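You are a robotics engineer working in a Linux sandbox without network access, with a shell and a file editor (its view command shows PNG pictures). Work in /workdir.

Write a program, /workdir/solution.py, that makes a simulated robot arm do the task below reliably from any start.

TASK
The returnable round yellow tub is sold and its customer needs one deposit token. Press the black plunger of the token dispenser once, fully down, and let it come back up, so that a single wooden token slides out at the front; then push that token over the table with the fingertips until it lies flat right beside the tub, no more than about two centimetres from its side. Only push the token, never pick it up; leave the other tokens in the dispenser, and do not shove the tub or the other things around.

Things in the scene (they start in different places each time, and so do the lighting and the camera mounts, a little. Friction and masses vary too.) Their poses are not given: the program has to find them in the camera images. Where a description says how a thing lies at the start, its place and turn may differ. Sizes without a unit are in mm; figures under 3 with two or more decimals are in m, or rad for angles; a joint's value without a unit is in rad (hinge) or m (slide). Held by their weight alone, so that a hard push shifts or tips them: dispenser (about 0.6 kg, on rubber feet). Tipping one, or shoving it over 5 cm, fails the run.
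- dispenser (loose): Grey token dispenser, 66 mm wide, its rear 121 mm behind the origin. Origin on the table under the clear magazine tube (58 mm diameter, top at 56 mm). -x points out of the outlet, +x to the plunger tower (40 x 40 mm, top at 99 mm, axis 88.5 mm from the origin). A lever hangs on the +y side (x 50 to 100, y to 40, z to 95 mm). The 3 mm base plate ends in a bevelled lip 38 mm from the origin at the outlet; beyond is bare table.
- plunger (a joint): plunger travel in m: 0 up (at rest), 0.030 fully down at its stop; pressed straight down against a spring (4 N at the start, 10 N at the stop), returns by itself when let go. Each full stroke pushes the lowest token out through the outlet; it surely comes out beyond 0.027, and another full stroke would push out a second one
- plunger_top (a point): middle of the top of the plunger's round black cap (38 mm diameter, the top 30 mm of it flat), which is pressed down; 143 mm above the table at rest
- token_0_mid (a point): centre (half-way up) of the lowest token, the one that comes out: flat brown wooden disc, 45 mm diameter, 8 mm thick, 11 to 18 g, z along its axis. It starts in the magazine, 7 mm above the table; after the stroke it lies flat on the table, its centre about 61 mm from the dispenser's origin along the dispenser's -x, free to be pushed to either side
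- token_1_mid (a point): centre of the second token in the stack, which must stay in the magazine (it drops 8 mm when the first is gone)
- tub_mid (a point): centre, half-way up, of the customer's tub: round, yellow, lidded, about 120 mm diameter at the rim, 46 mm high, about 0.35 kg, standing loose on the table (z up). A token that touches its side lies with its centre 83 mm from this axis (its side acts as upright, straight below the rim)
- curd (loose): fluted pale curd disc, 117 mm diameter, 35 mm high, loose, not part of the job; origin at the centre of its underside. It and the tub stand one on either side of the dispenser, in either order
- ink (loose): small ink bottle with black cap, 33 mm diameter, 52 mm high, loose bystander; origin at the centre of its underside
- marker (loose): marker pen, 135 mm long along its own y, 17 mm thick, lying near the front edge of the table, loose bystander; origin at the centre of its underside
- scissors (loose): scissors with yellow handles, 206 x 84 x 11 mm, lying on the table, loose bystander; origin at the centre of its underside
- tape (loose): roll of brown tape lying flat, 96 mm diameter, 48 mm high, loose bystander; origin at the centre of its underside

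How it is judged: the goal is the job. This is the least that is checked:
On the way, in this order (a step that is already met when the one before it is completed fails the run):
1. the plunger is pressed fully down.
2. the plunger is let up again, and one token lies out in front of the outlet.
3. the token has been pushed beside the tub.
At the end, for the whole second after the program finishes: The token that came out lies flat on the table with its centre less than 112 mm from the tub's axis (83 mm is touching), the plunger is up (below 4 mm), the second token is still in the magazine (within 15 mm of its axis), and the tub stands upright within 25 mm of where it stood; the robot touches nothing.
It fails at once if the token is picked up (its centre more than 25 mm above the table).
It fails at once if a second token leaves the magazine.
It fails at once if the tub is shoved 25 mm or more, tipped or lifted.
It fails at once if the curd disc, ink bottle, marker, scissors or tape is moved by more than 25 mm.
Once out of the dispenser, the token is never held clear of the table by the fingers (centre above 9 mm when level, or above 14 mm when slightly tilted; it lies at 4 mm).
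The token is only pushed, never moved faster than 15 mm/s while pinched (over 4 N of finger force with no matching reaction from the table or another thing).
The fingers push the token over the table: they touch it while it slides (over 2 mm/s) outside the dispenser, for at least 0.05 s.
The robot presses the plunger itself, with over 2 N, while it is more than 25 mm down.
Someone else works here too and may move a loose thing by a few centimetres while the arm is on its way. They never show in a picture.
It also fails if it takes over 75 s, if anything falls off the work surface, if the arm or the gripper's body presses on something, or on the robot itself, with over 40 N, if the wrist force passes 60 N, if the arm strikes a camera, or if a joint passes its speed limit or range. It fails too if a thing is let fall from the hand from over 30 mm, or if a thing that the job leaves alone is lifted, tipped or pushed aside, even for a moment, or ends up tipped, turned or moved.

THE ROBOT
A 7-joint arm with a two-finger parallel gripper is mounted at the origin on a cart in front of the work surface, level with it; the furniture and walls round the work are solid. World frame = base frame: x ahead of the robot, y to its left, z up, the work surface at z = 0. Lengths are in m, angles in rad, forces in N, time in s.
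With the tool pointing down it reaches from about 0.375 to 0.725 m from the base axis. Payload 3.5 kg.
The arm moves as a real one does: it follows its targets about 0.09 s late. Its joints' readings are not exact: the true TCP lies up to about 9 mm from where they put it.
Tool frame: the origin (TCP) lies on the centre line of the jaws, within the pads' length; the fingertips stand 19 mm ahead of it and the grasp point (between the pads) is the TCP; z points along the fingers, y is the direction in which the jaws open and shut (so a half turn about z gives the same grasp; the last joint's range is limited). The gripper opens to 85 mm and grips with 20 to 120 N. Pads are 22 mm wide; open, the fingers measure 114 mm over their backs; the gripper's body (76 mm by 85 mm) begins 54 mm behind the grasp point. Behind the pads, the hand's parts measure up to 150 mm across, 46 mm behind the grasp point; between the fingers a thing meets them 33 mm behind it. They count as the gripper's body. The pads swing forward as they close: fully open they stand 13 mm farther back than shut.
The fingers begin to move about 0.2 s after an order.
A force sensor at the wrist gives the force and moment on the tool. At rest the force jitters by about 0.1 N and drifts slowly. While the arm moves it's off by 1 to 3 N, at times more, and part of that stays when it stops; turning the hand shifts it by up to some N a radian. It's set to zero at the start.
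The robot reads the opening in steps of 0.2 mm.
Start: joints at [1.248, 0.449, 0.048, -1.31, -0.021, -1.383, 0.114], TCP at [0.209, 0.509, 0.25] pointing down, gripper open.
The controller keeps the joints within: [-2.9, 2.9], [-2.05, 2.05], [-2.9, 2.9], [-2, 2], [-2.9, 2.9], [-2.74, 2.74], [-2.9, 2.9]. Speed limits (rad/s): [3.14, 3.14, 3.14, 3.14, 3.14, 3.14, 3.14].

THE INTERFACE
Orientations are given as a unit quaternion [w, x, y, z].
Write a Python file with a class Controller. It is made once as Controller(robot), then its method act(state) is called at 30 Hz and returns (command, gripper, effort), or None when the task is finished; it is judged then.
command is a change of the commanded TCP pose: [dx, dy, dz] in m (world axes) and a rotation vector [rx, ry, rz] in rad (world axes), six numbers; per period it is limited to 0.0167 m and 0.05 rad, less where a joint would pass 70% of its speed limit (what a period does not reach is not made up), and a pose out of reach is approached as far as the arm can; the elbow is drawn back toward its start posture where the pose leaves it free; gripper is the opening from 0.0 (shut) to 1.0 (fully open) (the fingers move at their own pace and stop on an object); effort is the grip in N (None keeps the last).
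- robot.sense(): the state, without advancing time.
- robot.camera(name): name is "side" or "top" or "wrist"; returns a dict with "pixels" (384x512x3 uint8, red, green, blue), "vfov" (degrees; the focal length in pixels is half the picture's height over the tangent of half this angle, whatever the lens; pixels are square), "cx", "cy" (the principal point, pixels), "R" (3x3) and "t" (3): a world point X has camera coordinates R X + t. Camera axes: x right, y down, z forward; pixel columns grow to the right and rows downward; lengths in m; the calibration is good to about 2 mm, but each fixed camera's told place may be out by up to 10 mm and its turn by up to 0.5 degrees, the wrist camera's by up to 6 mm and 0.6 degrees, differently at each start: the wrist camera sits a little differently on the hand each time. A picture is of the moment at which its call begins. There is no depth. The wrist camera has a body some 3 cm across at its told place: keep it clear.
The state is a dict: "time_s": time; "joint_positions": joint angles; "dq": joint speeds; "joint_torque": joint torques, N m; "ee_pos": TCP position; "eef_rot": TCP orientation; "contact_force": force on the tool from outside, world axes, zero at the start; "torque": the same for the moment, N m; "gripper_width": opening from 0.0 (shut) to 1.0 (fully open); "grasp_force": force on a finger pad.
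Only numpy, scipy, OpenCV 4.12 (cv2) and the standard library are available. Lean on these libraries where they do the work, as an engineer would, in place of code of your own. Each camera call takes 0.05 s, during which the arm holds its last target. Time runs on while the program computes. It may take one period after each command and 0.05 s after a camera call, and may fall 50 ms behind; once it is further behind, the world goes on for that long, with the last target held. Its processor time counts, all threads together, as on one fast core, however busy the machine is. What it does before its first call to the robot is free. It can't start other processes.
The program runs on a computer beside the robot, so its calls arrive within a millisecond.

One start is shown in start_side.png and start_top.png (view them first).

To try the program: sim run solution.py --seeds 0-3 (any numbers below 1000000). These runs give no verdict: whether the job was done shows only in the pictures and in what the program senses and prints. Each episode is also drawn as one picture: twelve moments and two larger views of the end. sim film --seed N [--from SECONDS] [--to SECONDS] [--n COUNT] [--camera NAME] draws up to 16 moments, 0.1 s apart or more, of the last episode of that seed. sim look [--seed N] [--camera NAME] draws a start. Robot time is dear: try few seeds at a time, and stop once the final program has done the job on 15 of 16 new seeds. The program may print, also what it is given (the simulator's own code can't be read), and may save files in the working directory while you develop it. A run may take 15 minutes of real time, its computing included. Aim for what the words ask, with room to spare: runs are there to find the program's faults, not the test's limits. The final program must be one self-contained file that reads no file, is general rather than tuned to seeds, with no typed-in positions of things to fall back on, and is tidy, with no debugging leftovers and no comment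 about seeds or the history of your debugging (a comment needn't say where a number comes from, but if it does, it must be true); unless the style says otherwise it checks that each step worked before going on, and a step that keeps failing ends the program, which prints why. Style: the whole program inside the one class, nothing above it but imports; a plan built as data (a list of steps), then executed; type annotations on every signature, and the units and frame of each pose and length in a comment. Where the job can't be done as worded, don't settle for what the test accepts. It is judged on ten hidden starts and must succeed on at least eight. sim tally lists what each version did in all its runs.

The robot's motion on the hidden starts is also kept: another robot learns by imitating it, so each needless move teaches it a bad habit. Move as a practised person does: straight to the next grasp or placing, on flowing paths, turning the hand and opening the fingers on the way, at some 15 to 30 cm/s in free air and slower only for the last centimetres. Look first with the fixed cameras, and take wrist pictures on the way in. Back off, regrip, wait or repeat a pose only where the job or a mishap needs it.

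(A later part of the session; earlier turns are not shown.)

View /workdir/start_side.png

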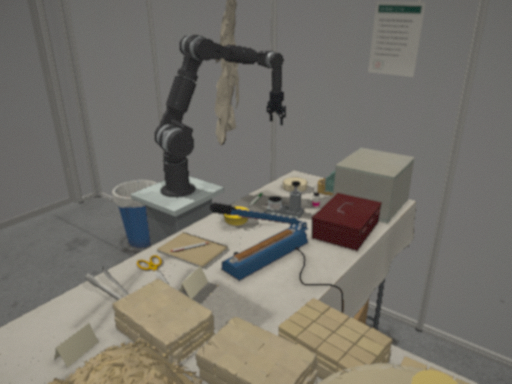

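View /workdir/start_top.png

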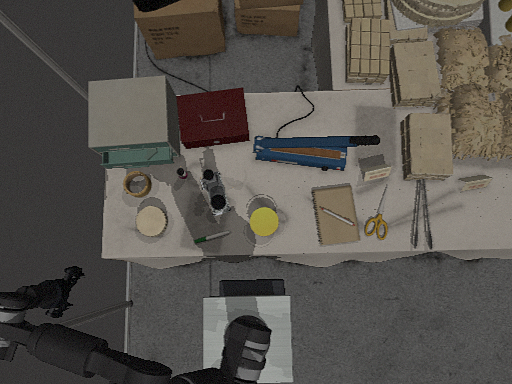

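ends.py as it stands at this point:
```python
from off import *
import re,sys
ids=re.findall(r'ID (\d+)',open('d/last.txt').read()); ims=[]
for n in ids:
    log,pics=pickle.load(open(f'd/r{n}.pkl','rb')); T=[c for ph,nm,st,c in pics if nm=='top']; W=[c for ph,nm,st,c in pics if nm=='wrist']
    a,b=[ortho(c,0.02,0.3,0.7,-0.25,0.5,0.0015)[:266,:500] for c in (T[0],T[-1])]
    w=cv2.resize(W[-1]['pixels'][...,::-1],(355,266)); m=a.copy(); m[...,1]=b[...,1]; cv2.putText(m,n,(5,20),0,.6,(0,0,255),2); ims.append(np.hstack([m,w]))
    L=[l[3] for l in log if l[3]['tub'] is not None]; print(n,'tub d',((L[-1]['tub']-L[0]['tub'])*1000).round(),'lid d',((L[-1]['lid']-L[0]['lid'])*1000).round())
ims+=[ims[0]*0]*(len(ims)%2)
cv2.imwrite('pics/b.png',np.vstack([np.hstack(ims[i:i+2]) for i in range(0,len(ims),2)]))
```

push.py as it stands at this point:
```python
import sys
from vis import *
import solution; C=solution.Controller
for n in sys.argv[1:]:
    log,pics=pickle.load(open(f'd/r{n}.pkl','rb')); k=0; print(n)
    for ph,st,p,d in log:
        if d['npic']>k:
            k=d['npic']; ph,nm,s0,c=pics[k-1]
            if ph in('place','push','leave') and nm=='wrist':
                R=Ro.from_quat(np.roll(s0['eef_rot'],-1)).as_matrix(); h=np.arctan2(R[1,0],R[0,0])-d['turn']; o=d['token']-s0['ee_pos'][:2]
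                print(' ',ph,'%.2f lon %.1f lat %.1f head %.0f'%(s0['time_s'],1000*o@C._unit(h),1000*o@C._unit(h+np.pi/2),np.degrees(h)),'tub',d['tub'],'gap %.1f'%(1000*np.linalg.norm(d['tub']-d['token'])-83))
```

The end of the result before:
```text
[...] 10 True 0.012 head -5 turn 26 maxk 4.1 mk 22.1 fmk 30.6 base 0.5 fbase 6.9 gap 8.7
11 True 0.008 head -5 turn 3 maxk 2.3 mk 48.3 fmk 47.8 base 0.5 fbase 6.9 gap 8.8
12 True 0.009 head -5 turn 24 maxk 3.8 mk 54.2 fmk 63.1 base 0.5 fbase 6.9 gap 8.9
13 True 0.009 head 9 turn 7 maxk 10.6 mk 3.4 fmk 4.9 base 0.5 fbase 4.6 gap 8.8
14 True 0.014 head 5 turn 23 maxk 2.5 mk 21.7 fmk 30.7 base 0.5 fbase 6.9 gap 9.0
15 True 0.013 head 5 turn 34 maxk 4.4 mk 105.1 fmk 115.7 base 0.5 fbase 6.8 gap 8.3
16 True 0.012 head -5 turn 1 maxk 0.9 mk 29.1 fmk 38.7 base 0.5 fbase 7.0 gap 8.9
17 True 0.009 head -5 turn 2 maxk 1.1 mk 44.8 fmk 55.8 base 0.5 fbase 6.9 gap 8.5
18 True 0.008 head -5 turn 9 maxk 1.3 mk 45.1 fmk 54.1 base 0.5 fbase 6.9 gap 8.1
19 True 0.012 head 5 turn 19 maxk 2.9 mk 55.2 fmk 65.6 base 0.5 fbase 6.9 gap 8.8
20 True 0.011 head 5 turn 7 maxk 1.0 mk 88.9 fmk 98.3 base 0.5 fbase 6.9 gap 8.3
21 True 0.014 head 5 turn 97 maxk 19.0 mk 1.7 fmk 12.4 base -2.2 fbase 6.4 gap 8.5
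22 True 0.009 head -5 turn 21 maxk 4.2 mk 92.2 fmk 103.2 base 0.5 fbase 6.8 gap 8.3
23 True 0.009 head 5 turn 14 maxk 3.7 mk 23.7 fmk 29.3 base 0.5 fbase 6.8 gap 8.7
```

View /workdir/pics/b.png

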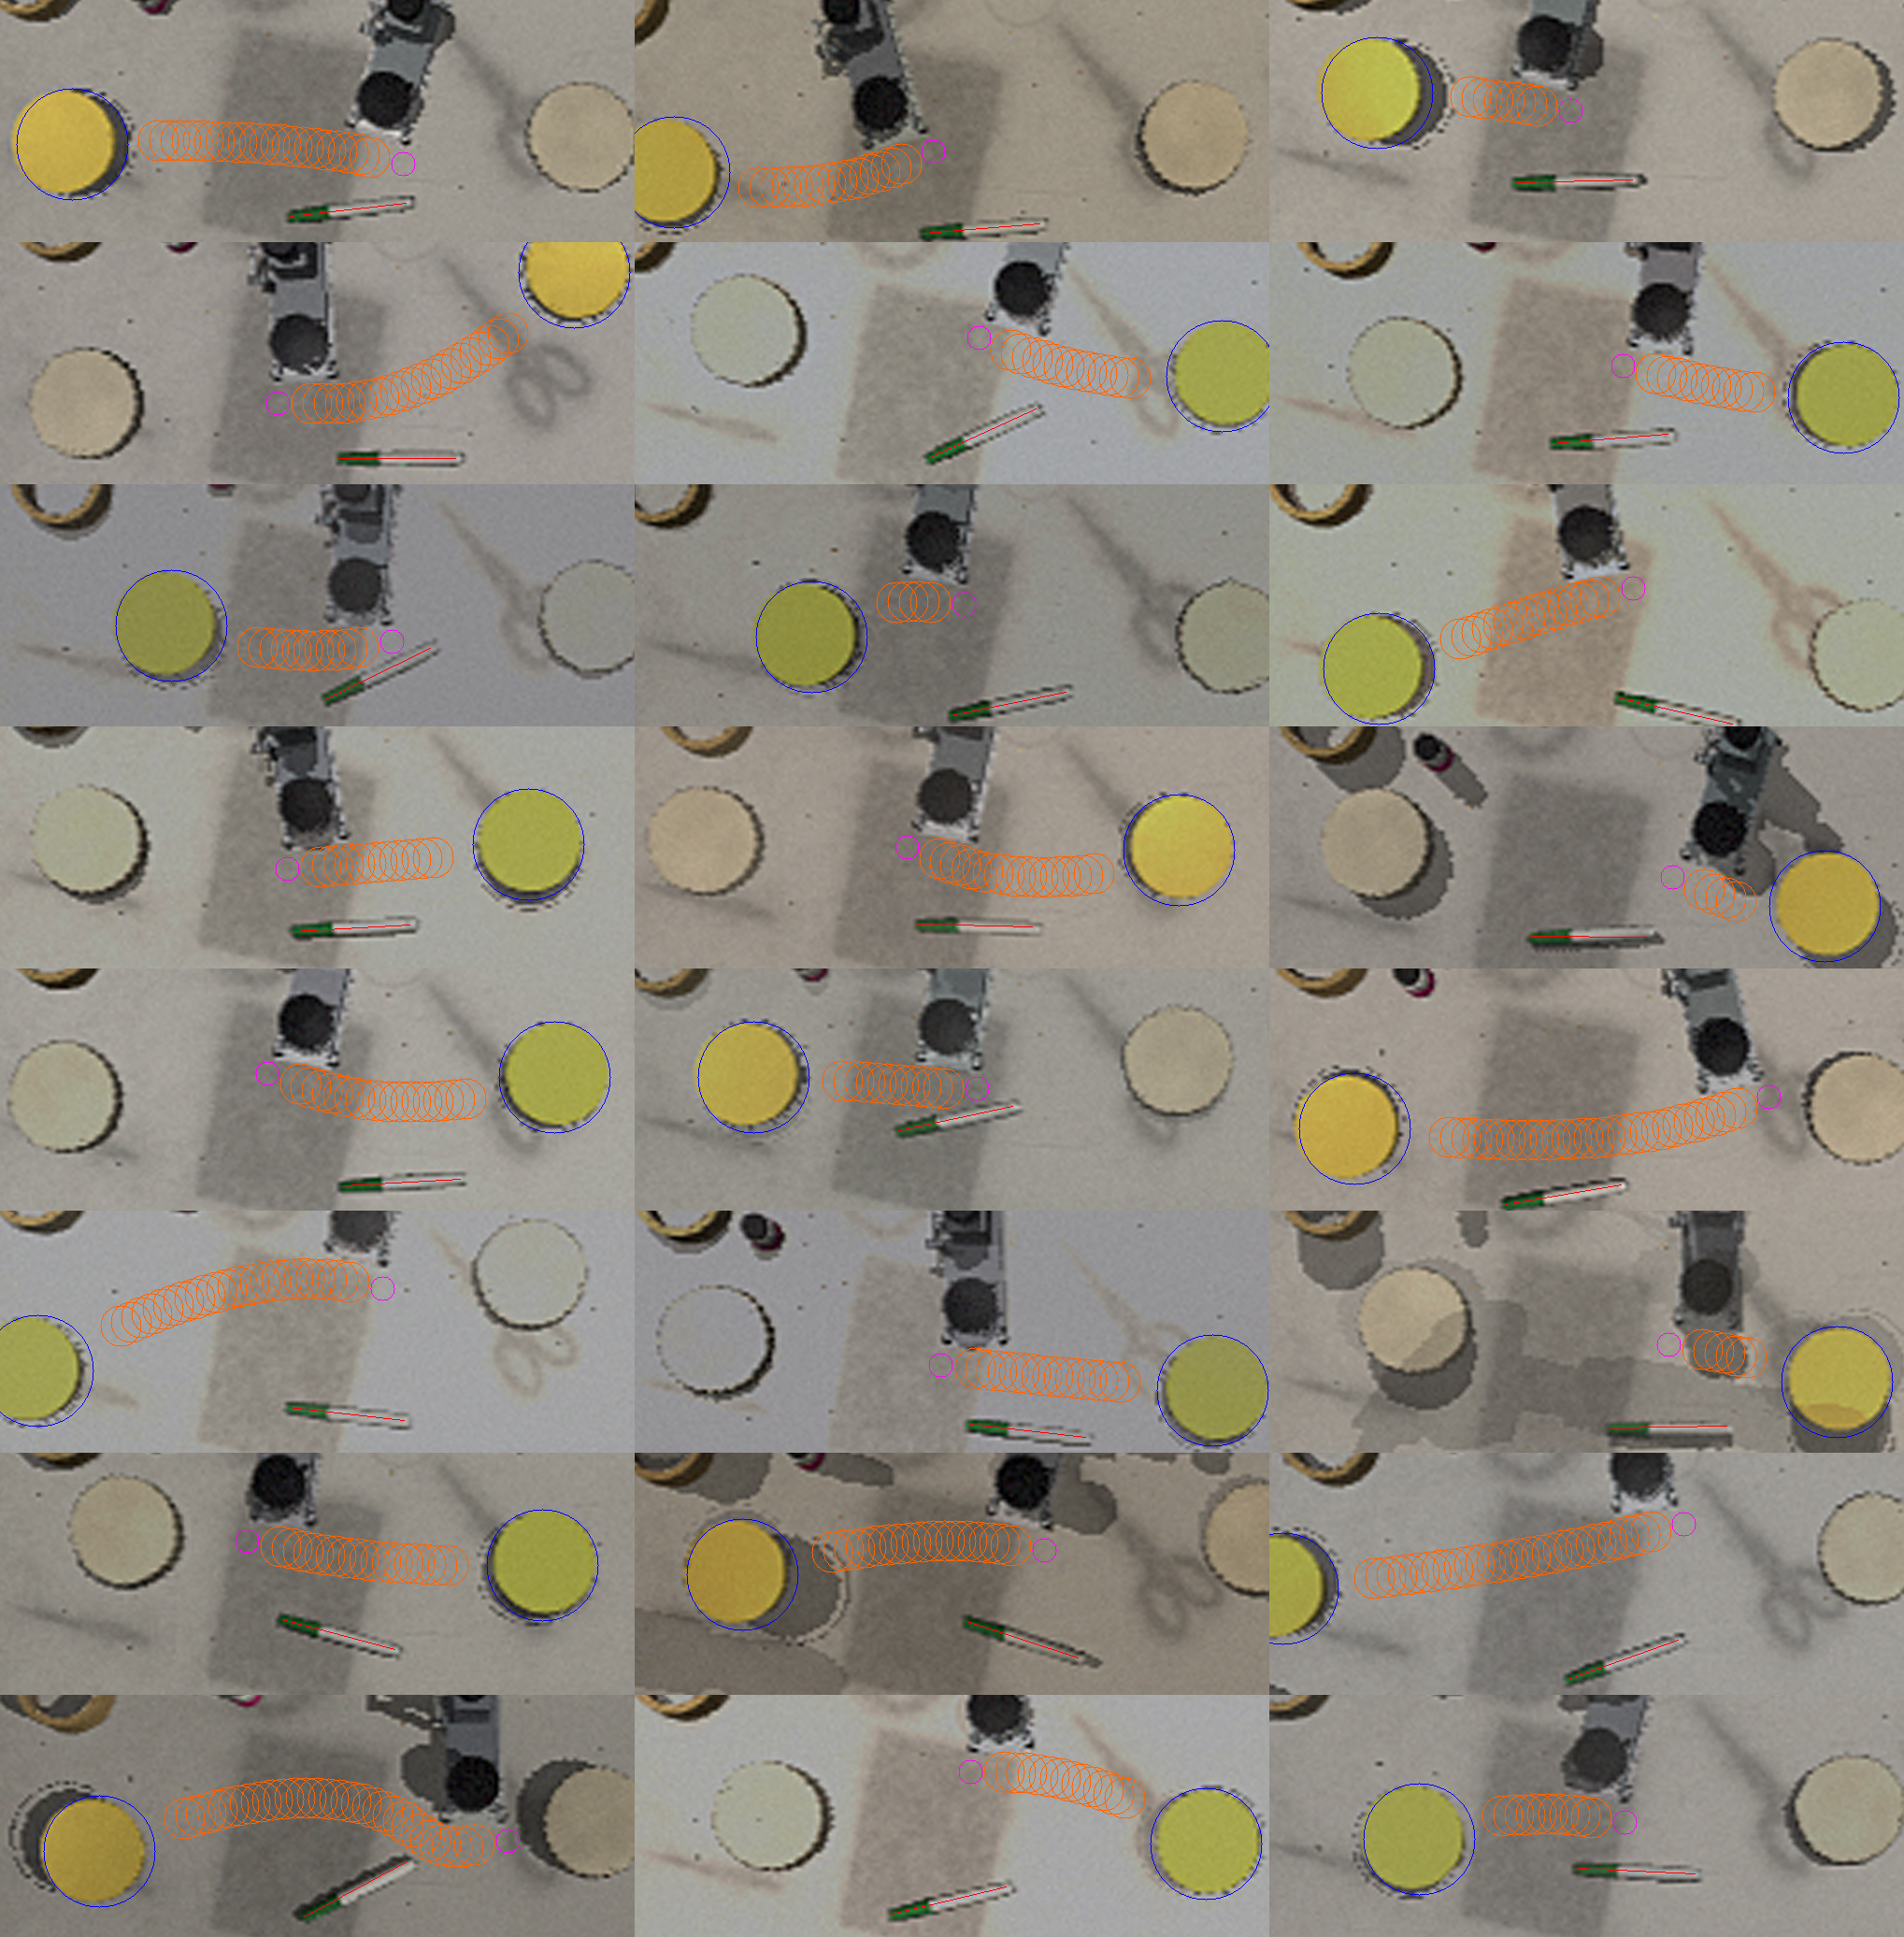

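```bash
cd /workdir; cat solution.py dev_tail.py > dev.py; sim run dev.py --seeds 20,6,13,11 2>&1 | grep -vE 'drawn|printed' | tee d/last.txt; sim tally | tail -2; python3 ends.py; python3 plot.py 501188 491414 496380 511339; python3 push.py 501188 511339
```

View /workdir/pics/p.png

```text
seed 20: ran (12.72 s)
  peaks (forces smoothed over 0.04 s; joint_speed as a share of its limit): {'wrist_N': 17.42, 'joint_speed': 0.35}
    Done: the token lies 9 mm from the tub's side.
    ID 501188 | survey 0.0 | reach 2.9 | press 4.3 z5.0 | release 4.7 | place 6.7 z2.9 | push 10.7 z2.9 | leave 11.3
    shifts [2.1 2.5 0. ] [2.5 4.5]
seed 6: ran (9.8 s)
  peaks (forces smoothed over 0.04 s; joint_speed as a share of its limit): {'wrist_N': 18.83, 'joint_speed': 0.39}
    Done: the token lies 9 mm from the tub's side.
    ID 491414 | survey 0.0 | reach 2.6 | press 4.0 z4.9 | release 4.4 | place 6.4 z2.8 | push 7.7 z2.8 | leave 8.4
    shifts [3.9 3.4 0. ] [ 3. -2.]
seed 13: ran (9.83 s)
  peaks (forces smoothed over 0.04 s; joint_speed as a share of its limit): {'wrist_N': 17.37, 'joint_speed': 0.41}
    Done: the token lies 9 mm from the tub's side.
    ID 496380 | survey 0.0 | reach 2.6 | press 4.0 z5.2 | release 4.4 | place 6.5 z3.1 | push 7.8 z3.1 | leave 8.4
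    shifts [5.  2.9 0. ] [-6. -9.]
seed 11: ran (9.62 s)
  peaks (forces smoothed over 0.04 s; joint_speed as a share of its limit): {'wrist_N': 20.37, 'joint_speed': 0.47}
    Done: the token lies 9 mm from the tub's side.
    ID 511339 | survey 0.0 | reach 3.0 | press 4.3 z5.0 | release 4.7 | place 6.8 z2.9 | push 7.5 z2.9 | leave 8.2
    shifts [2.8 5.1 0. ] [15. -7.]
4 run
version 8, dev.py: 4 runs, on seeds 6,11,13,20; peak wrist force 20 N, highest fall 1 mm, largest shift of a thing to be left alone 18 mm
The program as it stands hasn't run.
501188 tub d [11.  6.] lid d [6. 8.]
491414 tub d [8. 1.] lid d [7. 1.]
496380 tub d [ -1. -12.] lid d [ -4. -10.]
511339 tub d [15. -2.] lid d [16. -2.]
501188
  place 5.23 lon 59.9 lat 38.3 head 132 tub [0.4145 0.3579] gap 315.5
  place 5.52 lon 38.1 lat 10.8 head 114 tub [0.4145 0.3579] gap 315.3
  place 5.80 lon 35.6 lat 2.5 head 101 tub [0.4145 0.3579] gap 315.2
  push 6.75 lon 37.7 lat 0.0 head 98 tub [0.4145 0.3579] gap 315.0
  push 7.03 lon 35.2 lat 0.7 head 95 tub [0.4145 0.3579] gap 303.0
  push 7.32 lon 29.9 lat 2.0 head 83 tub [0.4145 0.3579] gap 287.0
  push 7.60 lon 29.9 lat 3.0 head 69 tub [0.4145 0.3579] gap 274.8
  push 7.88 lon 29.8 lat -0.5 head 56 tub [0.4145 0.3579] gap 260.3
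  push 8.17 lon 29.8 lat -4.4 head 51 tub [0.4145 0.3579] gap 241.2
  push 8.45 lon 29.9 lat -4.0 head 63 tub [0.4145 0.3579] gap 227.9
  push 8.73 lon 30.0 lat -2.0 head 76 tub [0.4145 0.3579] gap 214.1
  push 9.02 lon 30.0 lat -1.9 head 87 tub [0.4145 0.3579] gap 192.7
  push 9.30 lon 30.0 lat -1.5 head 95 tub [0.4145 0.3579] gap 162.6
  push 9.58 lon 30.0 lat -1.6 head 100 tub [0.4145 0.3579] gap 126.7
  push 9.87 lon 30.0 lat -1.1 head 103 tub [0.4145 0.3579] gap 93.3
  push 10.15 lon 30.0 lat -1.1 head 105 tub [0.4229 0.3585] gap 53.4
  push 10.43 lon 30.0 lat -0.8 head 106 tub [0.423  0.3591] gap 20.9
  leave 11.32 lon 37.7 lat -0.2 head 107 tub [0.4232 0.3589] gap 9.3
511339
  place 5.27 lon -30.7 lat -63.8 head -65 tub [ 0.4022 -0.1418] gap 51.8
  place 5.55 lon 18.0 lat -34.5 head -83 tub [ 0.4    -0.1344] gap 44.8
  place 5.83 lon 35.5 lat -9.2 head -100 tub [ 0.4019 -0.1342] gap 44.4
  place 6.12 lon 36.3 lat -0.7 head -106 tub [ 0.4019 -0.1342] gap 45.1
  push 6.83 lon 35.7 lat -2.2 head -107 tub [ 0.4019 -0.1342] gap 45.3
  push 7.12 lon 33.3 lat -2.0 head -107 tub [ 0.4019 -0.1342] gap 34.8
  push 7.40 lon 27.3 lat -0.1 head -106 tub [ 0.404  -0.1356] gap 15.9
  leave 8.22 lon 38.4 lat -0.3 head -106 tub [ 0.4021 -0.1369] gap 8.6
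```

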